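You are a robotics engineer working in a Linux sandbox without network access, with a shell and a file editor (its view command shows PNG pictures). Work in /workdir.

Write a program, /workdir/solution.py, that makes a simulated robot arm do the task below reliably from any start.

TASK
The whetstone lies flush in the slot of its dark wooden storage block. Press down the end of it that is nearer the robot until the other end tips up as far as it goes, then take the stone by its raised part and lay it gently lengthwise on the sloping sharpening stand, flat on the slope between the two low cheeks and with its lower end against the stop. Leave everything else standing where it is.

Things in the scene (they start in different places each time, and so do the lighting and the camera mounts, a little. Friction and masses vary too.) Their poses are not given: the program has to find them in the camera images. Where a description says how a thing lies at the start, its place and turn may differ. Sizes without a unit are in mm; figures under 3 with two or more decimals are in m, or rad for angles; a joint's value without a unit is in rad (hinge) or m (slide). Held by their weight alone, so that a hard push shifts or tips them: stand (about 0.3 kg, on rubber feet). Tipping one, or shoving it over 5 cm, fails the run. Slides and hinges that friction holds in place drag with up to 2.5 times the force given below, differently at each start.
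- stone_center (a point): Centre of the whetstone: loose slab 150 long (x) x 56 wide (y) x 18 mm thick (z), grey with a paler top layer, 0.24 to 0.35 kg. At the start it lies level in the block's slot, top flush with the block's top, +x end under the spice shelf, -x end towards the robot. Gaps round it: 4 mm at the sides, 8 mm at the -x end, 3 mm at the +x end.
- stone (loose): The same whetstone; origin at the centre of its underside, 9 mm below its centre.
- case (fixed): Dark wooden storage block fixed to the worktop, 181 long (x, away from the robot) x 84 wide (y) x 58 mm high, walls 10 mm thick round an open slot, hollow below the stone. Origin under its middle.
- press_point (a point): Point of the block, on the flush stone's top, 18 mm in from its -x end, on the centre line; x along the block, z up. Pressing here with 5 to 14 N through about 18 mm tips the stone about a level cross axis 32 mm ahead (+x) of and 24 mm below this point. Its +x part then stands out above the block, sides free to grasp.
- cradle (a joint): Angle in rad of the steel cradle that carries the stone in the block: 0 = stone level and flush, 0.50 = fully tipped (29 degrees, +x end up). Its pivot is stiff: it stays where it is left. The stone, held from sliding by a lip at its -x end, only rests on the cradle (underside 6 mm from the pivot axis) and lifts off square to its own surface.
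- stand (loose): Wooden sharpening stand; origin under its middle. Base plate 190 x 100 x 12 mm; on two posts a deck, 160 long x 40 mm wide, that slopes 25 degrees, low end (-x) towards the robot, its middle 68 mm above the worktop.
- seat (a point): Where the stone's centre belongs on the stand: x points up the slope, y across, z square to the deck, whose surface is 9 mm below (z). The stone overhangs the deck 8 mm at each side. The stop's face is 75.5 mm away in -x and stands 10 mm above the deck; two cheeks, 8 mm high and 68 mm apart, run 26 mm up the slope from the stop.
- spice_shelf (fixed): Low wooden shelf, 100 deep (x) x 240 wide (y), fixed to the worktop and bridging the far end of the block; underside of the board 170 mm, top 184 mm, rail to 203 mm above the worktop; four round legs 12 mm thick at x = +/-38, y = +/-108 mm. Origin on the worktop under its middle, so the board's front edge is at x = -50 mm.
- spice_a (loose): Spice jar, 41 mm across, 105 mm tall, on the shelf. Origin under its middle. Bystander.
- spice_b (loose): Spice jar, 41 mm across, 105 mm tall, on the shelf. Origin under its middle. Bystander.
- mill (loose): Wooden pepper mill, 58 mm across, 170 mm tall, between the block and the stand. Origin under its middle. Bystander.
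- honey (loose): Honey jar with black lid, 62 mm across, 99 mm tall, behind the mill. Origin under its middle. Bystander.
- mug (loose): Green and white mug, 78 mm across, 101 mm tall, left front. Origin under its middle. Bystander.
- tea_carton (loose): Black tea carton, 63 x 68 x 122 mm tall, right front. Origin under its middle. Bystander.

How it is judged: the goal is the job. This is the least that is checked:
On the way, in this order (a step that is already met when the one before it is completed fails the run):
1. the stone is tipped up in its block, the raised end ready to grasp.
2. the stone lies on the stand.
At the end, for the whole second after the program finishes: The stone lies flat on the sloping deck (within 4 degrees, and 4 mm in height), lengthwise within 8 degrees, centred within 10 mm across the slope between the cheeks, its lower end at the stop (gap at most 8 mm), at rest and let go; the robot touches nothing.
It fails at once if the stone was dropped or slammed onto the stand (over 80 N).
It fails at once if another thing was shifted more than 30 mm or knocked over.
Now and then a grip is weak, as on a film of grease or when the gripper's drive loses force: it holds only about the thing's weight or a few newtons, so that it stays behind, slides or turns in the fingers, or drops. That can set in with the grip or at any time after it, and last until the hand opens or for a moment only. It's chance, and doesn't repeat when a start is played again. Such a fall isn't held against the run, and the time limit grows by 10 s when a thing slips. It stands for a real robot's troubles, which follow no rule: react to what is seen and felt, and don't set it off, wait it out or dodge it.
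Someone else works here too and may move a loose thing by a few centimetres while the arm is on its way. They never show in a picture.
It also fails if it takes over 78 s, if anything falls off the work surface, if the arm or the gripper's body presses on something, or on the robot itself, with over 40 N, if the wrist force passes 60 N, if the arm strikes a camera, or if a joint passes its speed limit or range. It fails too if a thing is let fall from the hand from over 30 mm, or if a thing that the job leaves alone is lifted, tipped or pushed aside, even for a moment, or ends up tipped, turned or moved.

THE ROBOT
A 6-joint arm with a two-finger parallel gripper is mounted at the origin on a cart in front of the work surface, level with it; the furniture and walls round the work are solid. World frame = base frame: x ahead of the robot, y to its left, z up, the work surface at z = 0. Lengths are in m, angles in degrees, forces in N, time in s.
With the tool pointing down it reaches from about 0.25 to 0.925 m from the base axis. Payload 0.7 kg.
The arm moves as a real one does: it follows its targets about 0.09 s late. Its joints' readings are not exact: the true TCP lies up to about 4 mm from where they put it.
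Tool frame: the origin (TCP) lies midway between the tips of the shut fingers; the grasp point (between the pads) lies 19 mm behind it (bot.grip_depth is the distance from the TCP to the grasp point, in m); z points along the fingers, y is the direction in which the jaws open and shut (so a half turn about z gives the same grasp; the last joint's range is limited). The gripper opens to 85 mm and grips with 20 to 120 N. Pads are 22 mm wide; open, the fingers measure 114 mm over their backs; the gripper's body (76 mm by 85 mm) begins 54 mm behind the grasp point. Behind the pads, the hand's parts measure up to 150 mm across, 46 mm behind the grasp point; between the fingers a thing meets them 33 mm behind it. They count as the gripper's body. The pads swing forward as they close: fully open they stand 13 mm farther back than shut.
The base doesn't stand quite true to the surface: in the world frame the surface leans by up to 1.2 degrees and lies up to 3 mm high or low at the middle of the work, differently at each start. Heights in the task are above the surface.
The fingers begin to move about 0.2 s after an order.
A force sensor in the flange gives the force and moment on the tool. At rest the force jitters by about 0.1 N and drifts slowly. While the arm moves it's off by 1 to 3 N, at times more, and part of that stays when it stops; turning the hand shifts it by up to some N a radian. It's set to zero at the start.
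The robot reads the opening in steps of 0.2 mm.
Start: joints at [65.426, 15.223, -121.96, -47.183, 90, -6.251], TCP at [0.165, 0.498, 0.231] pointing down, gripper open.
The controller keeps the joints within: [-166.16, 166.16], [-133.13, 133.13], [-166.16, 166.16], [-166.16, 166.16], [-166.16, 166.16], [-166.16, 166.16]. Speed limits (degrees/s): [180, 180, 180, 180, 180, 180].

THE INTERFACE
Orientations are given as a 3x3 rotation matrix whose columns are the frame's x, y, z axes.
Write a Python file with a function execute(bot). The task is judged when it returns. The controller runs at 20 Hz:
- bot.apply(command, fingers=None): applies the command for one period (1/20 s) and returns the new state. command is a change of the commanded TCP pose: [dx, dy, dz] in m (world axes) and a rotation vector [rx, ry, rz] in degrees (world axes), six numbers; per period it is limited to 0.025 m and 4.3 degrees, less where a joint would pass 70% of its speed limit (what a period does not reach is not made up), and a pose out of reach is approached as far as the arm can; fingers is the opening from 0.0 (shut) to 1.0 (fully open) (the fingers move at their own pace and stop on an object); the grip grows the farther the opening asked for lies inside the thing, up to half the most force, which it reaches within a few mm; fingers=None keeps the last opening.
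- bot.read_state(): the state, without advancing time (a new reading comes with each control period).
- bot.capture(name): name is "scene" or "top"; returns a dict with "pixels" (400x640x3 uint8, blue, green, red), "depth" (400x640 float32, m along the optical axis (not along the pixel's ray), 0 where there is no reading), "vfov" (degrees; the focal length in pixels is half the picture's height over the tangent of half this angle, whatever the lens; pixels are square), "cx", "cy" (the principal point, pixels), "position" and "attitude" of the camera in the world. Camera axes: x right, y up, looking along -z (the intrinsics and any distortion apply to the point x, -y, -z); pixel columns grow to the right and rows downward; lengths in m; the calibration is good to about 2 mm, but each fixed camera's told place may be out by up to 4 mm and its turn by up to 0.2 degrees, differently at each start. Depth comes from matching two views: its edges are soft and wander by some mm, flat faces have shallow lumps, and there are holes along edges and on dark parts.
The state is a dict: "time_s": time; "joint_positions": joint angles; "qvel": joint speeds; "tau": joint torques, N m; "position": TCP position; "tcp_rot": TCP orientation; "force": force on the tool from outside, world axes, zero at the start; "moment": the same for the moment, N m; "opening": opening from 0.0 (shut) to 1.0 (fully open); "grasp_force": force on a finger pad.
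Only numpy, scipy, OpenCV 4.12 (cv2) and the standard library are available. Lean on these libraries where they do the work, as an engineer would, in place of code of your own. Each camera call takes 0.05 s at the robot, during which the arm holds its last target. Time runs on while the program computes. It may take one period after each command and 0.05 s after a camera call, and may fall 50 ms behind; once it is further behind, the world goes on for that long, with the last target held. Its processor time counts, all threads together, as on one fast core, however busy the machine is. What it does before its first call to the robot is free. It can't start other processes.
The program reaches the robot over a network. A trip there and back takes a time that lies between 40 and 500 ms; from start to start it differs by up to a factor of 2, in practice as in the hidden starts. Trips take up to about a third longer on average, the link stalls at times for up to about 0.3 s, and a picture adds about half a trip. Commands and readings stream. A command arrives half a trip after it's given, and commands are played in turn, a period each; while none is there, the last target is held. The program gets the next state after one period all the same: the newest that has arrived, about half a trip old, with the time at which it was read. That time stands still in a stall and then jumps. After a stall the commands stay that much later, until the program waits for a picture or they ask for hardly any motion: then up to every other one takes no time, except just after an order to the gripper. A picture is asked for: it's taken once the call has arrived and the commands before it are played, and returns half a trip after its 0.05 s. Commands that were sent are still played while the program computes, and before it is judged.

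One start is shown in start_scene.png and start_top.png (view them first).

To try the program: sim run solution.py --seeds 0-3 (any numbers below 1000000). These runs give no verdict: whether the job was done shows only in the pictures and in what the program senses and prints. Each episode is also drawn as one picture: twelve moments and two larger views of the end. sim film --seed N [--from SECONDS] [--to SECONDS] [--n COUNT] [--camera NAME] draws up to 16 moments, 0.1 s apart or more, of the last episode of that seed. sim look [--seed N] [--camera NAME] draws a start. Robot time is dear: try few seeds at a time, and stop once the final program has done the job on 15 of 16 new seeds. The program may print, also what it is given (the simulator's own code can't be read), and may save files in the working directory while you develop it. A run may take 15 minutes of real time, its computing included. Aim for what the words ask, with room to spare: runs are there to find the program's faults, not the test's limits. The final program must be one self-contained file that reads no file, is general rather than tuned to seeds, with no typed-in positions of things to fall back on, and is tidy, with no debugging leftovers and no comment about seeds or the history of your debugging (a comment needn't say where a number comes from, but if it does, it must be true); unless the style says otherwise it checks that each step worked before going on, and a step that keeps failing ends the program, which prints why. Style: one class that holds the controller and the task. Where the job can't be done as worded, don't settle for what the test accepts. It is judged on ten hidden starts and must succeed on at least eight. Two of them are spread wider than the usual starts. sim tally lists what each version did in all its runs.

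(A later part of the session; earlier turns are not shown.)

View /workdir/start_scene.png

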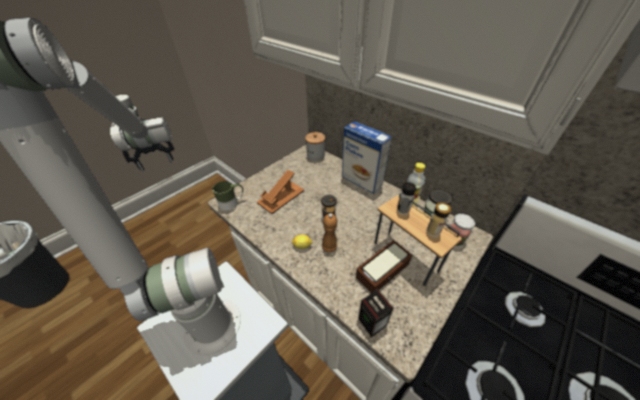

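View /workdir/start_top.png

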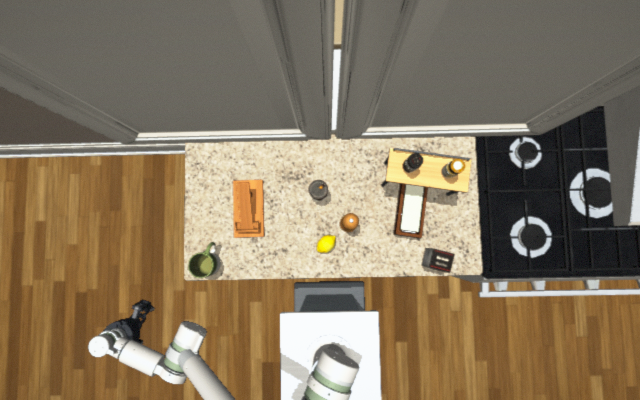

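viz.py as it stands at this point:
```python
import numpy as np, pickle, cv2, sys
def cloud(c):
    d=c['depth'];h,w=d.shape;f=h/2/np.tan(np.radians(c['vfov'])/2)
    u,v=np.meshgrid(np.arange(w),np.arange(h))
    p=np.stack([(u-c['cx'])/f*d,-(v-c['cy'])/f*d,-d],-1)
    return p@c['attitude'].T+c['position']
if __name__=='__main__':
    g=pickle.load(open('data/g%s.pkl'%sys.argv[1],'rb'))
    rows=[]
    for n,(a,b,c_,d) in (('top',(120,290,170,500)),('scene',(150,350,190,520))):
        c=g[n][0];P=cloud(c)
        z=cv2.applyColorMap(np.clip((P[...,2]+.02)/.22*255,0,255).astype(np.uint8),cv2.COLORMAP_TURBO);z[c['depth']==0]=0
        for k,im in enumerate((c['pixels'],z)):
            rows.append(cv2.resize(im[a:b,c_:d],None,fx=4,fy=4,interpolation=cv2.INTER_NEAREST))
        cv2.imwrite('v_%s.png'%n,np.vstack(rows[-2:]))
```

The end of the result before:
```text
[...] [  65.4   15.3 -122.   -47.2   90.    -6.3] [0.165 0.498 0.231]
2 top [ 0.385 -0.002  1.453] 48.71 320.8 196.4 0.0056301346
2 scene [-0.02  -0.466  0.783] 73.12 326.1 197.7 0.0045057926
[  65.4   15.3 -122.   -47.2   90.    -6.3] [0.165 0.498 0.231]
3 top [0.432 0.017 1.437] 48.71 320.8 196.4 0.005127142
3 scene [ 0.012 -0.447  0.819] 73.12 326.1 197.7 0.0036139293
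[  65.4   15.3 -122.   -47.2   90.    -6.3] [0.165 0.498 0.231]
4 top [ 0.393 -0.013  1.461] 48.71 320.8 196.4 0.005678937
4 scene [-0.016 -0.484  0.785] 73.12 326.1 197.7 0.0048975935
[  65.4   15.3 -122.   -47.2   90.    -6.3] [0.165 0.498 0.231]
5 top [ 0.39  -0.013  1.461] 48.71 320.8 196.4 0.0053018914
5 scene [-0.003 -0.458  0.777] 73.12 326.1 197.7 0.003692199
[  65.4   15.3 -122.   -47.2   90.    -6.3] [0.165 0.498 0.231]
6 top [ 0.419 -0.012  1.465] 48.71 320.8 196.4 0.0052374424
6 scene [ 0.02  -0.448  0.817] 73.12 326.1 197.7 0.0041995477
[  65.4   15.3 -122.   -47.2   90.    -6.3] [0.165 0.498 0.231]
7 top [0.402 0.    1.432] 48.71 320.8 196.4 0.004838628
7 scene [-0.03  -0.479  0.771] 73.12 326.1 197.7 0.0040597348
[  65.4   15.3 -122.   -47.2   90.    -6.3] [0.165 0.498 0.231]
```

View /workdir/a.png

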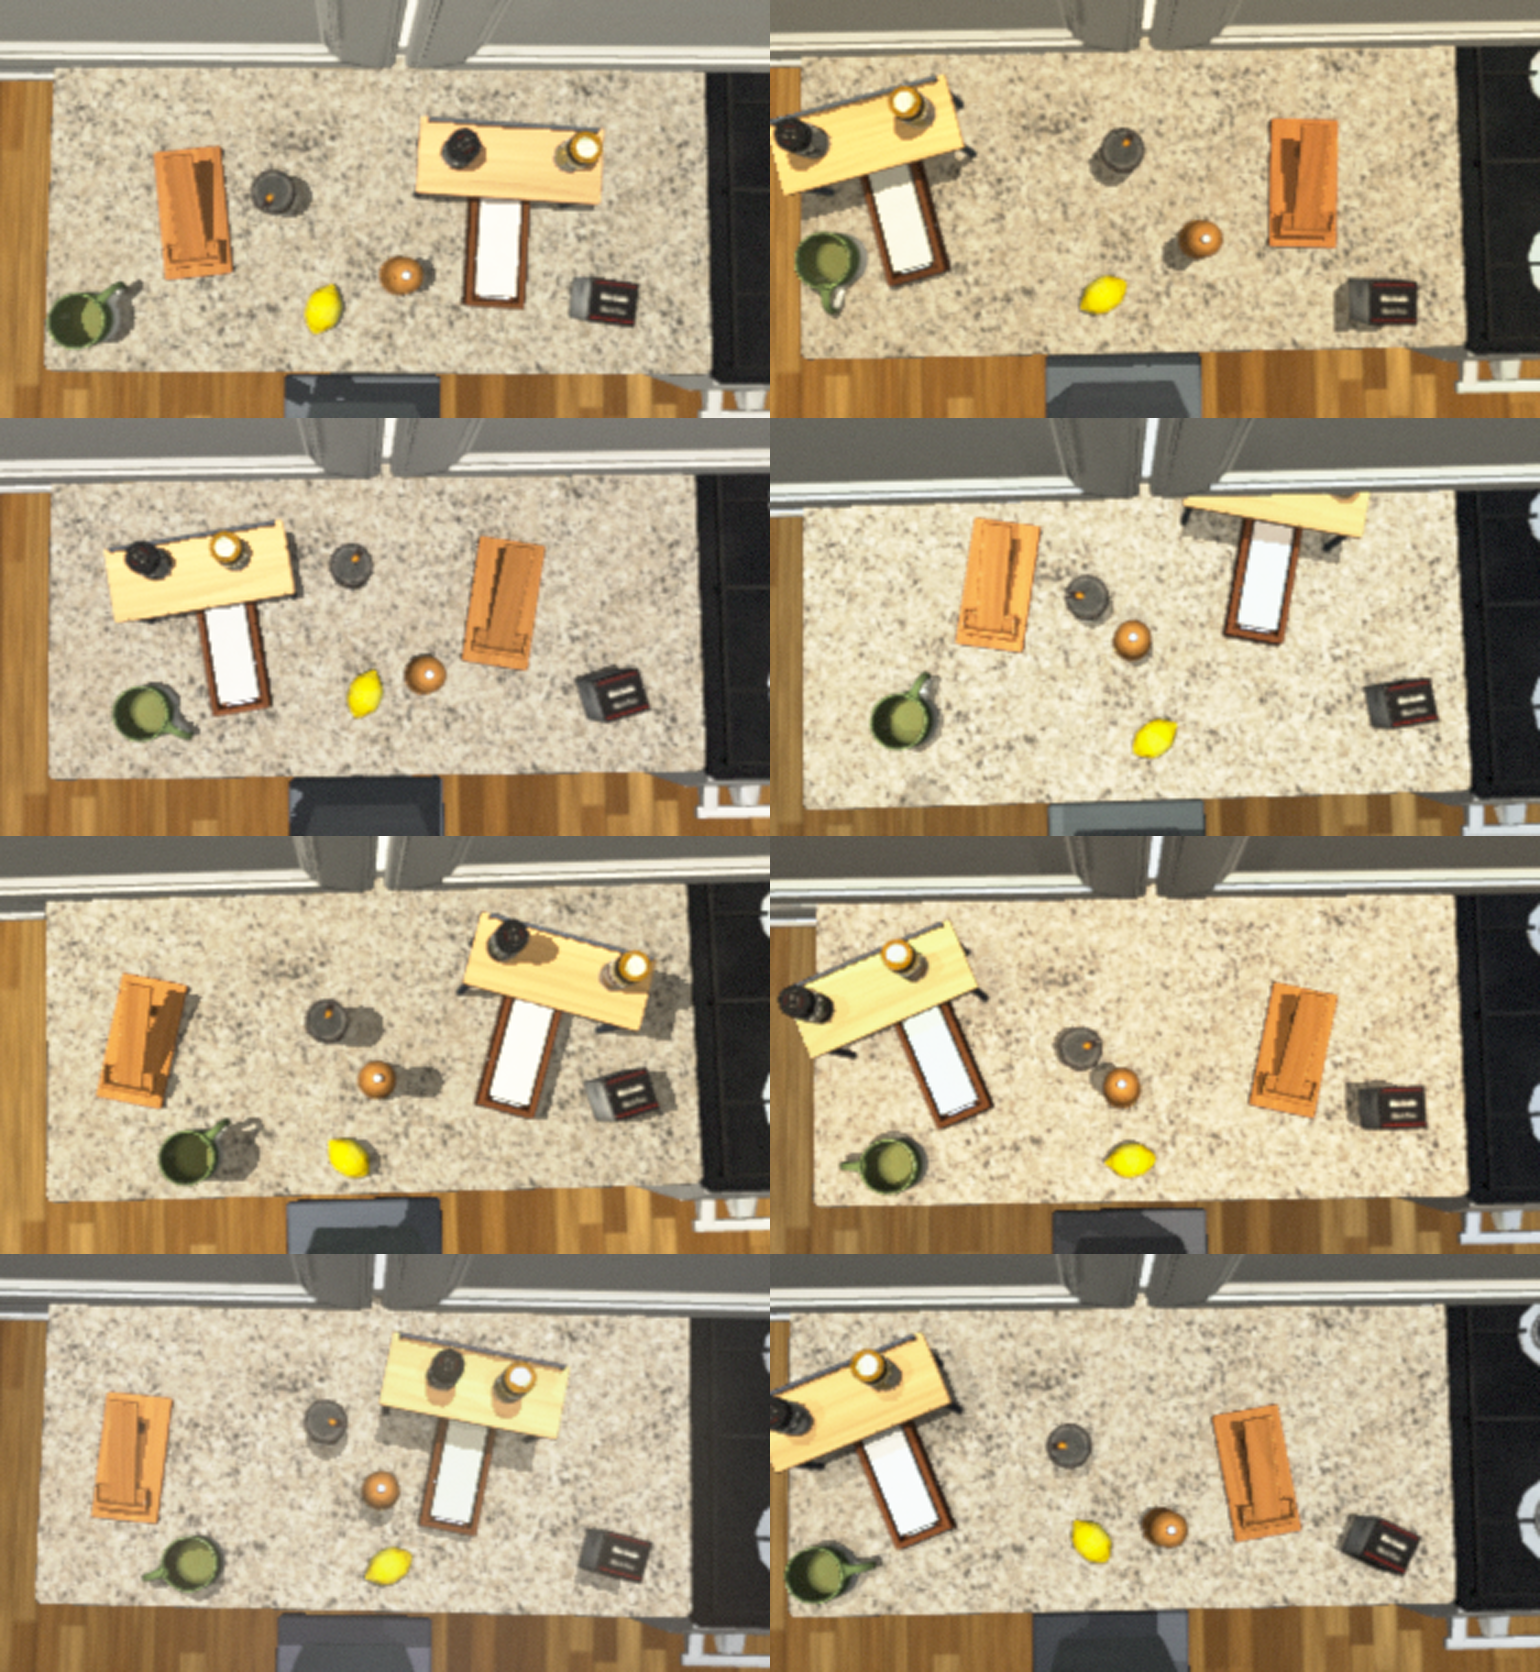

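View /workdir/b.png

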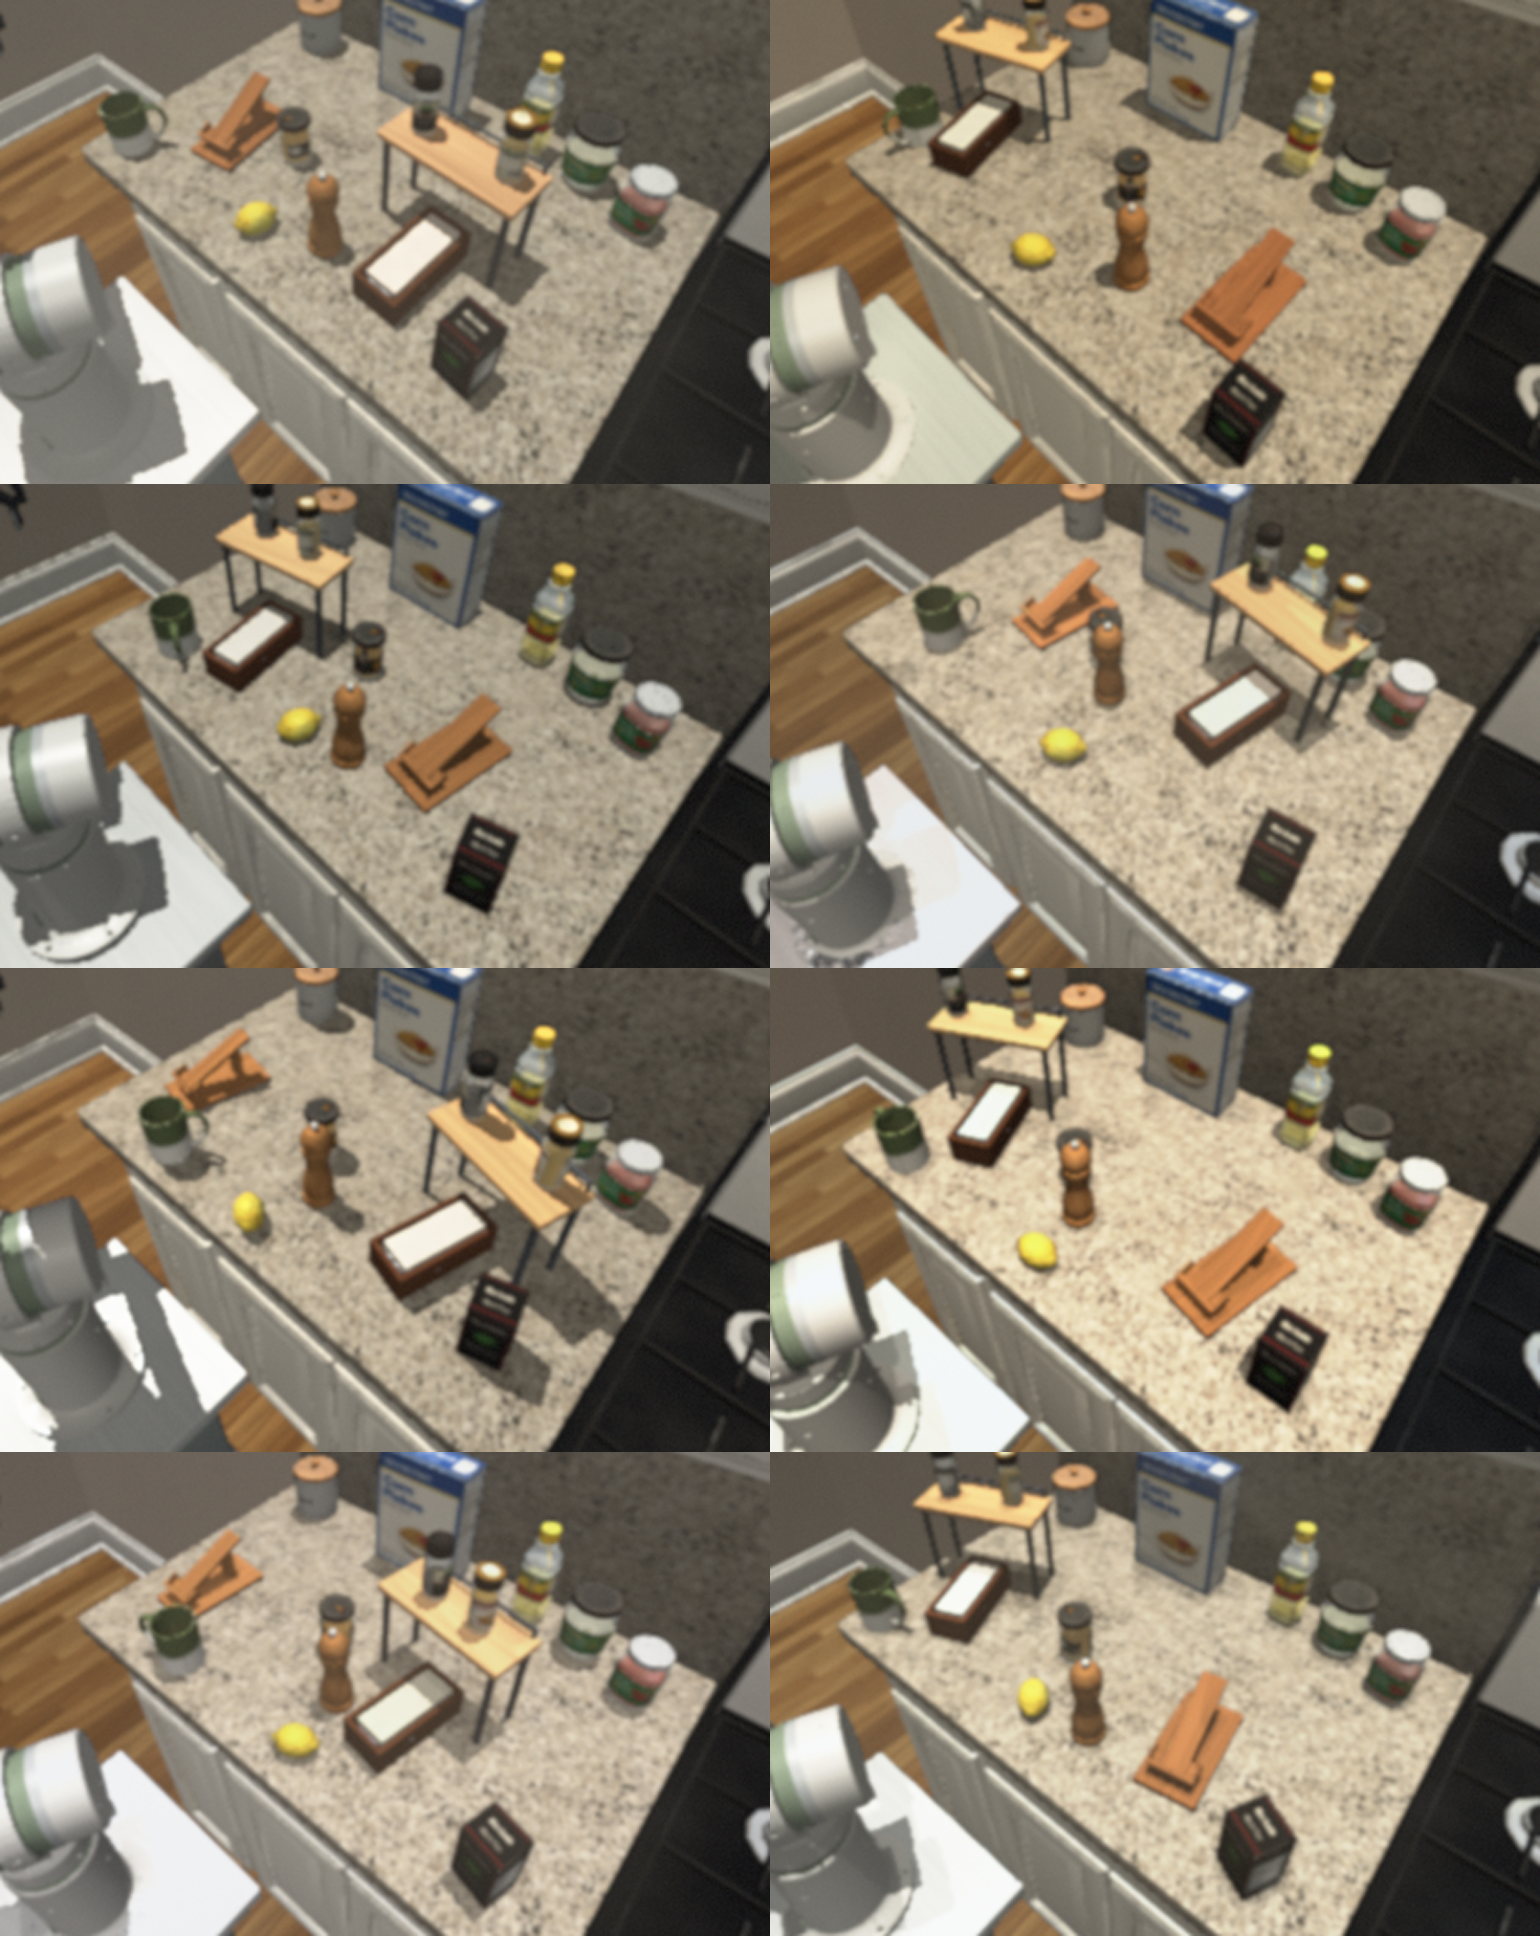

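```bash
cd /workdir; cat > v3.py <<'E'
from viz import *
from scipy import ndimage as ni
def plane(P,ok):
    q=P[ok&(abs(P[...,2])<.025)&(P[...,0]>.33)&(P[...,0]<.8)&(abs(P[...,1])<.42)]
    A=np.c_[q[:,:2],np.ones(len(q))];k=np.ones(len(q),bool)
    for t in(.012,.008,.005,.005):
        c=np.linalg.lstsq(A[k],q[k,2],rcond=None)[0];k=abs(A@c-q[:,2])<t
    return c,np.std((A@c-q[:,2])[k])
rows=[]
for i in range(8):
    g=pickle.load(open('data/g%d.pkl'%i,'rb'))
    pts=[]
    for n in('top','scene'):
        c=dict(g[n][0]);D=np.array([x['depth'] for x in g[n]]);c['depth']=np.where((D>0).all(0),D.mean(0),0)
        P=cloud(c);pl,s=plane(P,c['depth']>0)
        print(i,n,np.degrees(pl[:2]).round(2),'z@.5',round(1e3*(pl[0]*.5+pl[2]),1),round(s*1e3,2))
        P[...,2]-=P[...,:2]@pl[:2]+pl[2]
        if n=='top':
            m=(abs(P[...,2]-.058)<.008)&(P[...,0]>.3)&(P[...,0]<.8)&(abs(P[...,1])<.5)
            m=ni.binary_opening(ni.binary_closing(m),np.ones((5,5)));l,k=ni.label(m);j=np.argmax(np.bincount(l.ravel())[1:])+1
            q=P[l==j];mu=q.mean(0);u=np.linalg.svd(q[:,:2]-mu[:2],full_matrices=0)[2][0];u*=np.sign(u[0])
            x0=((q[:,:2]-mu[:2])@u).min();o=mu[:2]+u*(x0+.0905)
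            print('  block',o.round(3),np.degrees(np.arctan2(u[1],u[0])).round(1),np.median(q[:,2]).round(4))
        Q=P[c['depth']>0];Q=np.c_[(Q[:,:2]-o)@u,(Q[:,:2]-o)@[-u[1],u[0]],Q[:,2]]
        s=Q[(abs(Q[:,2]-.184)<.008)&(abs(Q[:,1])<.08)&(abs(Q[:,0]-.1)<.12)]
        print('  shelf front',np.percentile(s[:,0],[1,3,50,97]).round(4))
        if n=='scene':
            s=P[(P[...,2]>.35)&(P[...,0]>.5)&(P[...,0]<.8)&(abs(P[...,1])<.4)&(c['depth']>0)];print('  cabinet',np.percentile(s,[.5,50],axis=0).round(3).tolist())
            s=P[(abs(P[...,2])<.005)&(c['depth']>0)&(P[...,0]>.25)];print('  top',np.percentile(s,[.5,99.5],axis=0).round(3).tolist())
E
python3 v3.py; sim look --seed 0 --camera foo; sim film --seed 0 --camera foo; ls pics
```

```text
0 top [0.01 0.65] z@.5 -2.2 2.17
  block [ 0.459 -0.188] -13.1 0.0574
  shelf front [0.0437 0.0469 0.0871 0.1371]
0 scene [-0.19  0.89] z@.5 3.4 1.5
  shelf front [0.0391 0.0428 0.0835 0.1396]
  cabinet [[0.6, -0.398, 0.501], [0.607, -0.196, 0.611]]
  top [[0.259, -0.907, -0.005], [0.882, 1.013, 0.005]]
1 top [-1.    0.08] z@.5 3.8 2.08
  block [0.396 0.124] 71.8 0.0575
  shelf front [0.2027 0.2037 0.2133 0.2197]
1 scene [-0.94  0.09] z@.5 -0.5 1.43
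  shelf front [0.2062 0.2068 0.2143 0.2191]
  cabinet [[0.609, -0.399, 0.501], [0.618, -0.201, 0.625]]
  top [[0.265, -0.901, -0.005], [0.882, 1.03, 0.004]]
2 top [0.98 0.22] z@.5 -3.1 2.13
  block [0.402 0.173] 25.4 0.0573
  shelf front [0.0922 0.0973 0.1421 0.1991]
2 scene [1.2  0.21] z@.5 -2.7 1.5
  shelf front [0.0871 0.0912 0.1369 0.1928]
  cabinet [[0.585, -0.399, 0.5], [0.592, -0.207, 0.631]]
  top [[0.263, -0.903, -0.005], [0.881, 1.124, 0.005]]
3 top [-0.68 -0.18] z@.5 -5.3 2.1
  block [ 0.449 -0.134] -30.1 0.0567
  shelf front [0.1831 0.1854 0.2069 0.2195]
3 scene [-0.75 -0.23] z@.5 4.7 1.5
  shelf front [0.1812 0.1831 0.2054 0.219 ]
  cabinet [[0.602, -0.399, 0.5], [0.611, -0.205, 0.622]]
  top [[0.259, -0.926, -0.005], [0.889, 1.151, 0.005]]
4 top [0.15 0.85] z@.5 3.3 2.16
  block [ 0.387 -0.18 ] -34.8 0.0564
  shelf front [0.1407 0.1458 0.1856 0.2174]
4 scene [0.31 1.02] z@.5 0.1 1.51
  shelf front [0.129  0.1351 0.181  0.2168]
  cabinet [[0.593, -0.399, 0.498], [0.6, -0.199, 0.618]]
  top [[0.261, -0.917, -0.005], [0.895, 1.243, 0.005]]
5 top [-0.13  0.95] z@.5 -3.5 2.16
  block [0.361 0.115] 56.4 0.0583
  shelf front [0.2138 0.2141 0.2174 0.2196]
5 scene [-0.15  0.98] z@.5 -0.5 1.45
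  shelf front [0.2178 0.2178 0.2188 0.2193]
  cabinet [[0.601, -0.398, 0.5], [0.608, -0.189, 0.628]]
  top [[0.265, -0.89, -0.005], [0.883, 0.948, 0.005]]
6 top [-0.5   0.04] z@.5 0.7 2.17
  block [ 0.466 -0.152] -19.0 0.0573
  shelf front [0.0616 0.0656 0.0998 0.162 ]
6 scene [-0.62  0.19] z@.5 9.2 1.44
  shelf front [0.0555 0.0607 0.0995 0.161 ]
  cabinet [[0.605, -0.398, 0.497], [0.614, -0.198, 0.625]]
  top [[0.263, -0.899, -0.005], [0.895, 1.259, 0.004]]
7 top [0.73 1.01] z@.5 -0.3 2.05
  block [0.358 0.127] 61.7 0.0582
  shelf front [0.2179 0.2179 0.2182 0.2196]
7 scene [0.53 1.04] z@.5 3.1 1.5
  shelf front [0.2056 0.2056 0.2142 0.2192]
  cabinet [[0.59, -0.398, 0.497], [0.596, -0.182, 0.624]]
  top [[0.26, -0.921, -0.005], [0.877, 1.142, 0.005]]
refused: cameras: scene, top
refused: cameras: scene, top
```

```bash
cd /workdir; cat > per.py <<'E'
import cv2
import numpy as np
from scipy import ndimage
from scipy.optimize import least_squares
from scipy.spatial.transform import Rotation as Rot

MM = 1e-3
GRID_MIN, GRID_MAX, CELL = np.array([0.22, -0.56]), np.array([0.90, 0.56]), 4 * MM
GRID_SHAPE = tuple(np.round((GRID_MAX - GRID_MIN) / CELL).astype(int))
SLOPE=np.radians(25)

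def frame(xyz=(0, 0, 0), yaw=0.0, pitch=0.0):
    T = np.eye(4)
    T[:3, :3] = Rot.from_euler("ZY", [yaw, -pitch]).as_matrix()
    T[:3, 3] = xyz
    return T

def apply(T, p):
    return np.asarray(p) @ T[:3, :3].T + T[:3, 3]

def corners(lo,hi):
    return np.array([[x,y,z] for x in (lo[0],hi[0]) for y in (lo[1],hi[1]) for z in (lo[2],hi[2])],float)

class P:
    def __init__(s): s.camera_fix={}
    def look(self, shots, name):
        shot = shots[0]
        depths = np.array([s["depth"] for s in shots])
        depth = depths.sum(0) / np.maximum((depths > 0).sum(0), 1)
        h, w = depth.shape
        focal = h / 2 / np.tan(np.radians(shot["vfov"]) / 2)
        pose = np.eye(4)
        pose[:3, :3] = shot["attitude"] * [1, -1, -1]
        pose[:3, 3] = shot["position"]
        u, v = np.meshgrid((np.arange(w) - shot["cx"]) / focal, (np.arange(h) - shot["cy"]) / focal)
        local = np.stack([u * depth, v * depth, depth], -1)
        if name not in self.camera_fix:
            self.camera_fix[name] = np.linalg.inv(self.fit_surface(apply(pose, local[depth > 0])))
        pose = self.camera_fix[name] @ pose
        return dict(pose=pose, focal=focal, centre=np.array([shot["cx"], shot["cy"]]), depth=depth,
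                    points=apply(pose, local), colour=np.mean([s["pixels"] for s in shots], 0, dtype=np.float32))
    @staticmethod
    def fit_surface(p):
        p = p[(abs(p[:, 2]) < 0.025) & (abs(p[:, 0] - 0.53) < 0.2) & (abs(p[:, 1]) < 0.42)]
        A = np.c_[p[:, 0] - 0.5, p[:, 1], np.ones(len(p))]
        keep = np.ones(len(p), bool)
        for tolerance in (12, 8, 5, 5):
            c = np.linalg.lstsq(A[keep], p[keep, 2], rcond=None)[0]
            keep = abs(A @ c - p[:, 2]) < tolerance * MM
        T = np.eye(4)
        T[:3, :3] = Rot.from_rotvec([c[1], -c[0], 0]).as_matrix()
        T[:3, 3] = [0.5, 0, c[2]] - T[:3, :3] @ [0.5, 0, 0]
        return T
    @staticmethod
    def project(view, p):
        q = apply(np.linalg.inv(view["pose"]), p)
        return q[..., :2] / q[..., 2:] * view["focal"] + view["centre"], q[..., 2]
    @staticmethod
    def plan_view(points):
        ij = np.floor((points[:, :2] - GRID_MIN) / CELL).astype(int)
        ij = ij[((ij >= 0) & (ij < GRID_SHAPE)).all(1)]
        grid = np.zeros(GRID_SHAPE, np.float32)
        grid[ij[:, 0], ij[:, 1]] = 1
        return grid
    @staticmethod
    def match_rectangle(grid, xr, hw, yaws, open_end=False):
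        n=32
        a = np.arange(-n, n + 1) * CELL
        gx, gy = np.meshgrid(a, a, indexing="ij")
        best = (-np.inf,)
        for yaw in yaws:
            x, y = gx * np.cos(yaw) + gy * np.sin(yaw), gy * np.cos(yaw) - gx * np.sin(yaw)
            out = np.maximum.reduce([xr[0] - x, x - xr[1], abs(y) - hw])
            inside, ring = out < 0, (out > 4 * MM) & (out < 20 * MM)
            if open_end: ring &= x < xr[1]
            score = cv2.filter2D(grid, -1, (inside / inside.sum() - 0.6*ring / ring.sum()).astype(np.float32), borderType=cv2.BORDER_CONSTANT)
            ij = np.unravel_index(score.argmax(), score.shape)
            best = max(best, (score[ij], *(GRID_MIN + (np.array(ij) + 0.5) * CELL), yaw))
        return best[0], np.array(best[1:])
    def fit_edges(self, view, image, pose, points, normals, contrast):
        """points: on edges, normals: outward. image is brighter inside."""
        for reach in (3.5, 2.5, 2.0):
            T = frame((*pose[:2], 0), pose[2])
            uv, dist = self.project(view, apply(T, points))
            n = self.project(view, apply(T, points + normals * MM))[0] - uv
            n /= np.linalg.norm(n, axis=1, keepdims=True)
            t = np.arange(-reach, reach + 0.01, 0.25)
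            at = (uv[:, None] + n[:, None] * t[:, None])[..., ::-1].transpose(2, 0, 1)
            profile = ndimage.map_coordinates(image, at, order=1)
            seen = ndimage.map_coordinates(view["points"][...,2]*(view["depth"]>0), at, order=0).max(1) < 0.125
            fall = np.maximum(-np.diff(profile, axis=1), 0) ** 2
            good = seen & (profile[:, 0] - profile[:, -1] > contrast)
            if good.sum() < 10: return pose, good
            edge = uv + n * (fall @ (t[1:] + t[:-1]) / 2 / (fall.sum(1) + 1e-9))[:, None]
            def misfit(q):
                return ((self.project(view, apply(frame((*q[:2], 0), q[2]), points[good]))[0] - edge[good]) * n[good]).sum(1)
            fit = least_squares(misfit, pose, loss="cauchy", f_scale=0.3, x_scale=[MM, MM, 0.01], max_nfev=12)
            pose = fit.x
        self.dbg=(edge,good,fit.fun)
        good[good] = abs(fit.fun) < 0.7
        return pose, good
    def find_block(self, view):
        p = view["points"][view["depth"] > 0]
        score, pose = self.match_rectangle(self.plan_view(p[abs(p[:, 2] - 0.056) < 0.01]), (-0.0905, 0.03), 0.042, np.radians(np.arange(-60, 61, 4)), True)
        pts=[(x,s*.028,.058) for s in(-1,1) for x in np.arange(-.064,.04,.004)]
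        nrm=[(0,np.sign(q[1]),0) for q in pts]
        e=[(-.0725,y,.058) for y in np.arange(-.02,.021,.004)]
        p2,good=self.fit_edges(view,view['colour'].mean(2),pose,np.array(pts+e),np.array(nrm+[(-1,0,0)]*len(e)),30)
        print(' block',round(score,2),pose.round(4),p2.round(4),good.mean().round(2),self.dbg[2].std().round(2))
        return p2
    def find_stand(self, view):
        b, g, r = cv2.split(view["colour"])
        z = view["points"][..., 2]
        wood = (view["depth"] > 0) & (r - b > 0.22 * (r + g + b)) & (g < 0.8 * r) & (z > -0.005) & (z < 0.115)
        score, pose = self.match_rectangle(self.plan_view(view["points"][wood]), (-0.095, 0.095), 0.05, np.radians(np.arange(-60, 61, 4)))
        pts=[(x,s*.05,.012) for s in(-1,1) for x in np.arange(-.088,.089,.004)]
        nrm=[(0,np.sign(q[1]),0) for q in pts]
        e=[(s*.095,y,.012) for s in (-1,1) for y in np.arange(-.044,.045,.004)]
        nrm+=[(np.sign(q[0]),0,0) for q in e]
        pts=np.array(pts+e);nrm=np.array(nrm,float)
        T=frame((*pose[:2], 0), pose[2])
        cam=apply(np.linalg.inv(T),view['pose'][:3,3])
        pts[((cam-pts)*nrm).sum(1)>0,2]=0.002
        deck=apply(T@frame((0,0,.068),0,SLOPE),corners((-.08,-.02,-.01),(.08,.02,0)))
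        hull=cv2.convexHull(self.project(view,deck)[0].astype(np.float32))
        k=np.array([cv2.pointPolygonTest(hull,tuple(q),True)<-2 for q in self.project(view,apply(T,pts))[0]])
        p2,good=self.fit_edges(view,.8*r-b,pose,pts[k],nrm[k],20)
        print(' stand',round(score,2),pose.round(4),p2.round(4),good.mean().round(2),self.dbg[2].std().round(2))
        return p2
if __name__=='__main__':
  import pickle,time
  tiles=[];S=[];B=[]
  for i in range(8):
    g=pickle.load(open('data/g%d.pkl'%i,'rb'));p=P();t=time.process_time()
    v=p.look(g['top'][:2],'top');print(i)
    b=p.find_block(v);db=p.dbg;s=p.find_stand(v);ds=p.dbg;print(' t',time.process_time()-t)
    v2=p.look(g['scene'],'scene')
    for vv in (v,v2):
        q=apply(np.linalg.inv(frame((*b[:2],0),b[2])),vv['points'][vv['depth']>0]);B.append(q)
        sh=q[(abs(q[:,2]-.184)<.008)&(abs(q[:,1])<.08)&(abs(q[:,0]-.1)<.12)]
        print('  shelf',np.percentile(sh[:,0],[1,4,99]).round(4))
    S.append(apply(np.linalg.inv(frame((*s[:2],0),s[2])),v['points'][v['depth']>0]))
    row=[]
    for po,d,z in((b,db,.058),(s,ds,.012)):
        c=p.project(v,np.array([*po[:2],z]))[0].astype(int)-40
        im=cv2.resize(v['colour'][c[1]:c[1]+80,c[0]:c[0]+80].astype(np.uint8),None,fx=5,fy=5,interpolation=cv2.INTER_CUBIC)
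        for e,k in zip(*d[:2]): cv2.circle(im,tuple(((e-c+.5)*5).astype(int)),1,(0,255,0) if k else (255,0,0),-1)
        row.append(im)
    tiles.append(np.hstack(row))
  cv2.imwrite('a.png',np.vstack([np.hstack(tiles[i:i+2]) for i in range(0,8,2)]))
  S=np.vstack(S)
  for x in np.arange(-.1,.1,.01):
    print(round(x,3),[int(1e3*np.median(S[(abs(S[:,0]-x)<.003)&(abs(S[:,1]-y)<.003),2])) for y in np.arange(-.06,.061,.01)])
E
python3 per.py
```

View /workdir/a.png

```text
0
 block 0.86 [ 0.454  -0.182  -0.0698] [ 0.4467 -0.1819 -0.0689] 0.98 0.2
 stand 0.89 [0.494  0.262  0.1396] [0.4961 0.2616 0.1099] 1.0 0.1
 t 0.49072162799999997
  shelf [0.0622 0.0653 0.1545]
  shelf [0.0572 0.0584 0.1542]
1
 block 0.92 [0.466  0.322  0.2793] [0.4577 0.3186 0.2476] 0.98 0.18
 stand 0.89 [ 0.502 -0.262  0.   ] [ 0.5017 -0.2598 -0.048 ] 0.67 0.33
 t 0.5288836260000003
  shelf [0.0619 0.0642 0.1547]
  shelf [0.0653 0.0664 0.1608]
2
Traceback (most recent call last):
  File "/workdir/per.py", line 136, in <module>
    b=p.find_block(v);db=p.dbg;s=p.find_stand(v);ds=p.dbg;print(' t',time.process_time()-t)
  File "/workdir/per.py", line 109, in find_block
    print(' block',round(score,2),pose.round(4),p2.round(4),good.mean().round(2),self.dbg[2].std().round(2))
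                                                                                 ^^^^^^^^
AttributeError: 'P' object has no attribute 'dbg'
```

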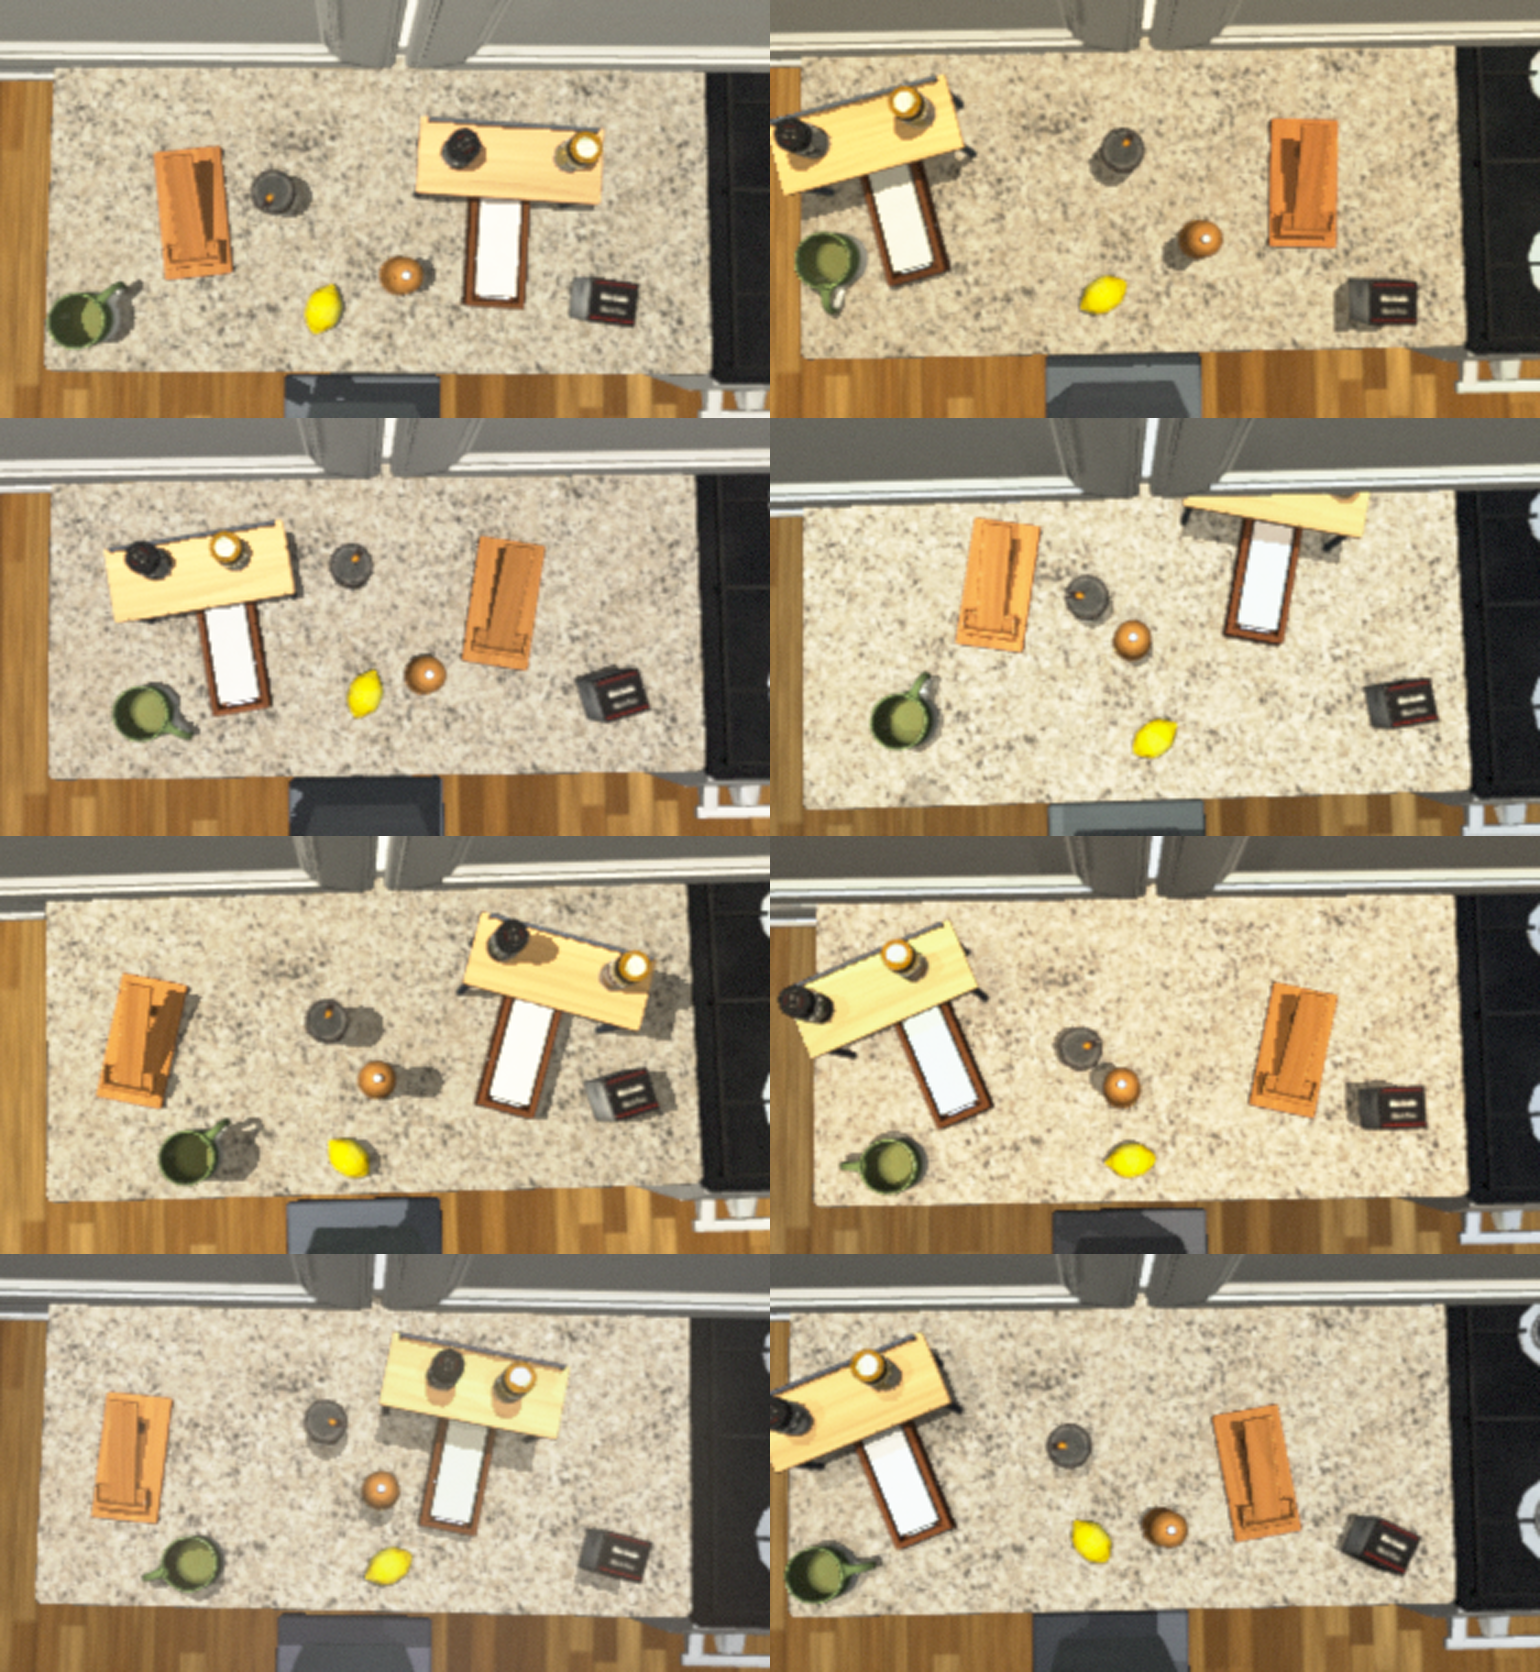

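```bash
cd /workdir; python3 - <<'E'
s=open('per.py').read()
a=s.index("    @staticmethod\n    def plan_view");b=s.index("    @staticmethod\n    def match_rect")
s=s[:a]+'''    def plan_view(self, view, image, height):
        i, j = np.indices(GRID_SHAPE)
        cells = np.dstack([GRID_MIN + (np.dstack([i, j]) + 0.5) * CELL, np.full(GRID_SHAPE, height)])
        uv = self.project(view, cells)[0].astype(np.float32)
        return cv2.remap(image.astype(np.float32), uv, None, cv2.INTER_LINEAR)
'''+s[b:]
s=s.replace("(out > 4 * MM) & (out < 20 * MM)","(out > 0) & (out < 12 * MM)")
s=s.replace('''        p = view["points"][view["depth"] > 0]
        score, pose = self.match_rectangle(self.plan_view(p[abs(p[:, 2] - 0.056) < 0.01]), (-0.0905, 0.03), 0.042,''','''        level = abs(view["points"][..., 2] - 0.058) < 0.012
        pale = view["colour"].min(2) > 0.7 * view["colour"].max(2)
        bright = view["colour"].mean(2) > 100
        level = ndimage.binary_closing(level)
        score, pose = self.match_rectangle(self.plan_view(view, level&pale&bright, .058), (-0.0725, 0.03), 0.028,''')
s=s.replace('self.plan_view(view["points"][wood])','self.plan_view(view,wood,.012)')
s=s.replace("        for reach in (3.5, 2.5, 2.0):","        self.dbg=None\n        for reach in (3.5, 2.5, 2.0):")
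open('per.py','w').write(s)
E
python3 per.py
```

View /workdir/a.png

```text
0
 block 0.93 [ 0.45  -0.182  0.   ] [ 0.4467 -0.1819 -0.0669] 0.98 0.19
 stand 0.92 [0.494  0.262  0.1396] [0.4961 0.2616 0.1099] 1.0 0.1
 t 0.5271633349999999
  shelf [0.0623 0.0652 0.1545]
  shelf [0.0571 0.0584 0.1543]
1
 block 0.9 [0.462  0.318  0.2094] [0.4577 0.3186 0.2476] 0.98 0.19
 stand 0.92 [ 0.502  -0.262  -0.0698] [ 0.5018 -0.2611 -0.0669] 0.78 0.28
 t 0.5625847039999998
  shelf [0.0619 0.0642 0.1547]
  shelf [0.0653 0.0664 0.1608]
2
 block 0.88 [0.442  0.19   0.2094] [0.4428 0.189  0.1563] 0.98 0.23
 stand 0.93 [ 0.514  -0.21   -0.1396] [ 0.5145 -0.2113 -0.1645] 0.98 0.21
 t 0.5541503780000001
  shelf [0.0628 0.0651 0.1541]
  shelf [0.0621 0.0639 0.1563]
3
 block 0.89 [ 0.57   -0.202  -0.1396] [ 0.5677 -0.2027 -0.2126] 0.98 0.21
 stand 0.92 [ 0.578   0.186  -0.1396] [ 0.578   0.1852 -0.1692] 1.0 0.08
 t 0.5451435500000001
  shelf [0.0625 0.064  0.0997]
  shelf [0.0618 0.0638 0.1766]
4
 block 0.88 [ 0.466  -0.23   -0.3491] [ 0.461  -0.2277 -0.296 ] 0.98 0.22
 stand 0.91 [ 0.502   0.326  -0.2094] [ 0.5008  0.3299 -0.2227] 0.96 0.2
 t 0.5406648859999996
  shelf [0.0629 0.0662 0.1554]
  shelf [0.0565 0.0581 0.153 ]
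5
 block 0.89 [0.47   0.274  0.3491] [0.4661 0.2737 0.3948] 0.98 0.23
 stand 0.93 [ 0.482  -0.246  -0.2094] [ 0.4821 -0.2455 -0.2281] 0.84 0.27
 t 0.5561524579999997
  shelf [0.0646 0.0677 0.1565]
  shelf [0.0654 0.0663 0.1578]
6
 block 0.88 [ 0.47   -0.15   -0.1396] [ 0.4686 -0.151  -0.1754] 1.0 0.15
 stand 0.93 [ 0.482   0.334  -0.0698] [ 0.4819  0.3363 -0.0817] 1.0 0.21
 t 0.5528346629999996
  shelf [0.0636 0.0653 0.1568]
  shelf [0.0591 0.0607 0.1562]
7
 block 0.9 [0.458  0.302  0.3491] [0.4528 0.3013 0.3773] 0.97 0.25
 stand 0.92 [ 0.458  -0.21    0.1396] [ 0.4598 -0.2086  0.1624] 0.82 0.25
 t 0.5444345500000001
  shelf [0.066  0.0683 0.1556]
  shelf [0.0572 0.0583 0.1597]
-0.1 [-1, 0, 1, 3, 4, 3, 4, 2, 2, 1, 2, 0, 0]
-0.09 [0, 4, 10, 12, 10, 12, 11, 11, 13, 11, 10, 5, 1]
-0.08 [0, 5, 17, 25, 28, 27, 25, 24, 24, 26, 17, 7, 2]
-0.07 [0, 8, 26, 38, 38, 39, 39, 39, 39, 39, 29, 9, 2]
-0.06 [0, 8, 27, 38, 39, 40, 39, 39, 38, 39, 29, 8, 1]
-0.05 [0, 7, 23, 37, 42, 44, 45, 44, 40, 38, 29, 8, 0]
-0.04 [0, 6, 13, 18, 35, 48, 48, 48, 33, 18, 15, 6, 0]
-0.03 [0, 5, 11, 12, 29, 53, 53, 53, 32, 14, 12, 5, 0]
-0.02 [0, 6, 11, 13, 22, 57, 58, 58, 28, 13, 12, 6, 1]
-0.01 [0, 7, 11, 14, 23, 62, 63, 63, 37, 13, 10, 6, 1]
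-0.0 [1, 6, 12, 14, 23, 67, 69, 68, 36, 13, 13, 6, 1]
0.01 [0, 5, 11, 15, 16, 70, 73, 70, 49, 12, 14, 9, 1]
0.02 [0, 6, 11, 15, 13, 75, 79, 564, 890, 987, 994, 1013, 1050]
0.03 [3, 266, 826, 985, 988, 999, 1063, 84, 56, 12, 12, 6, 0]
0.04 [741, 7, 12, 14, 44, 84, 87, 86, 45, 13, 11, 5, 0]
0.05 [0, 6, 12, 16, 50, 89, 91, 90, 45, 13, 12, 6, 1]
0.06 [0, 7, 11, 16, 17, 91, 94, 96, 34, 13, 15, 6, 2]
0.07 [0, 7, 13, 13, 17, 87, 93, 94, 32, 14, 15, 7, 0]
0.08 [-1, 4, 13, 14, 16, 29, 67, 52, 16, 16, 739, 989, 966]
0.09 [-1, 1, 9, 13, 866, 972, 959, 957, 973, 594, 14, 9, 4]
```

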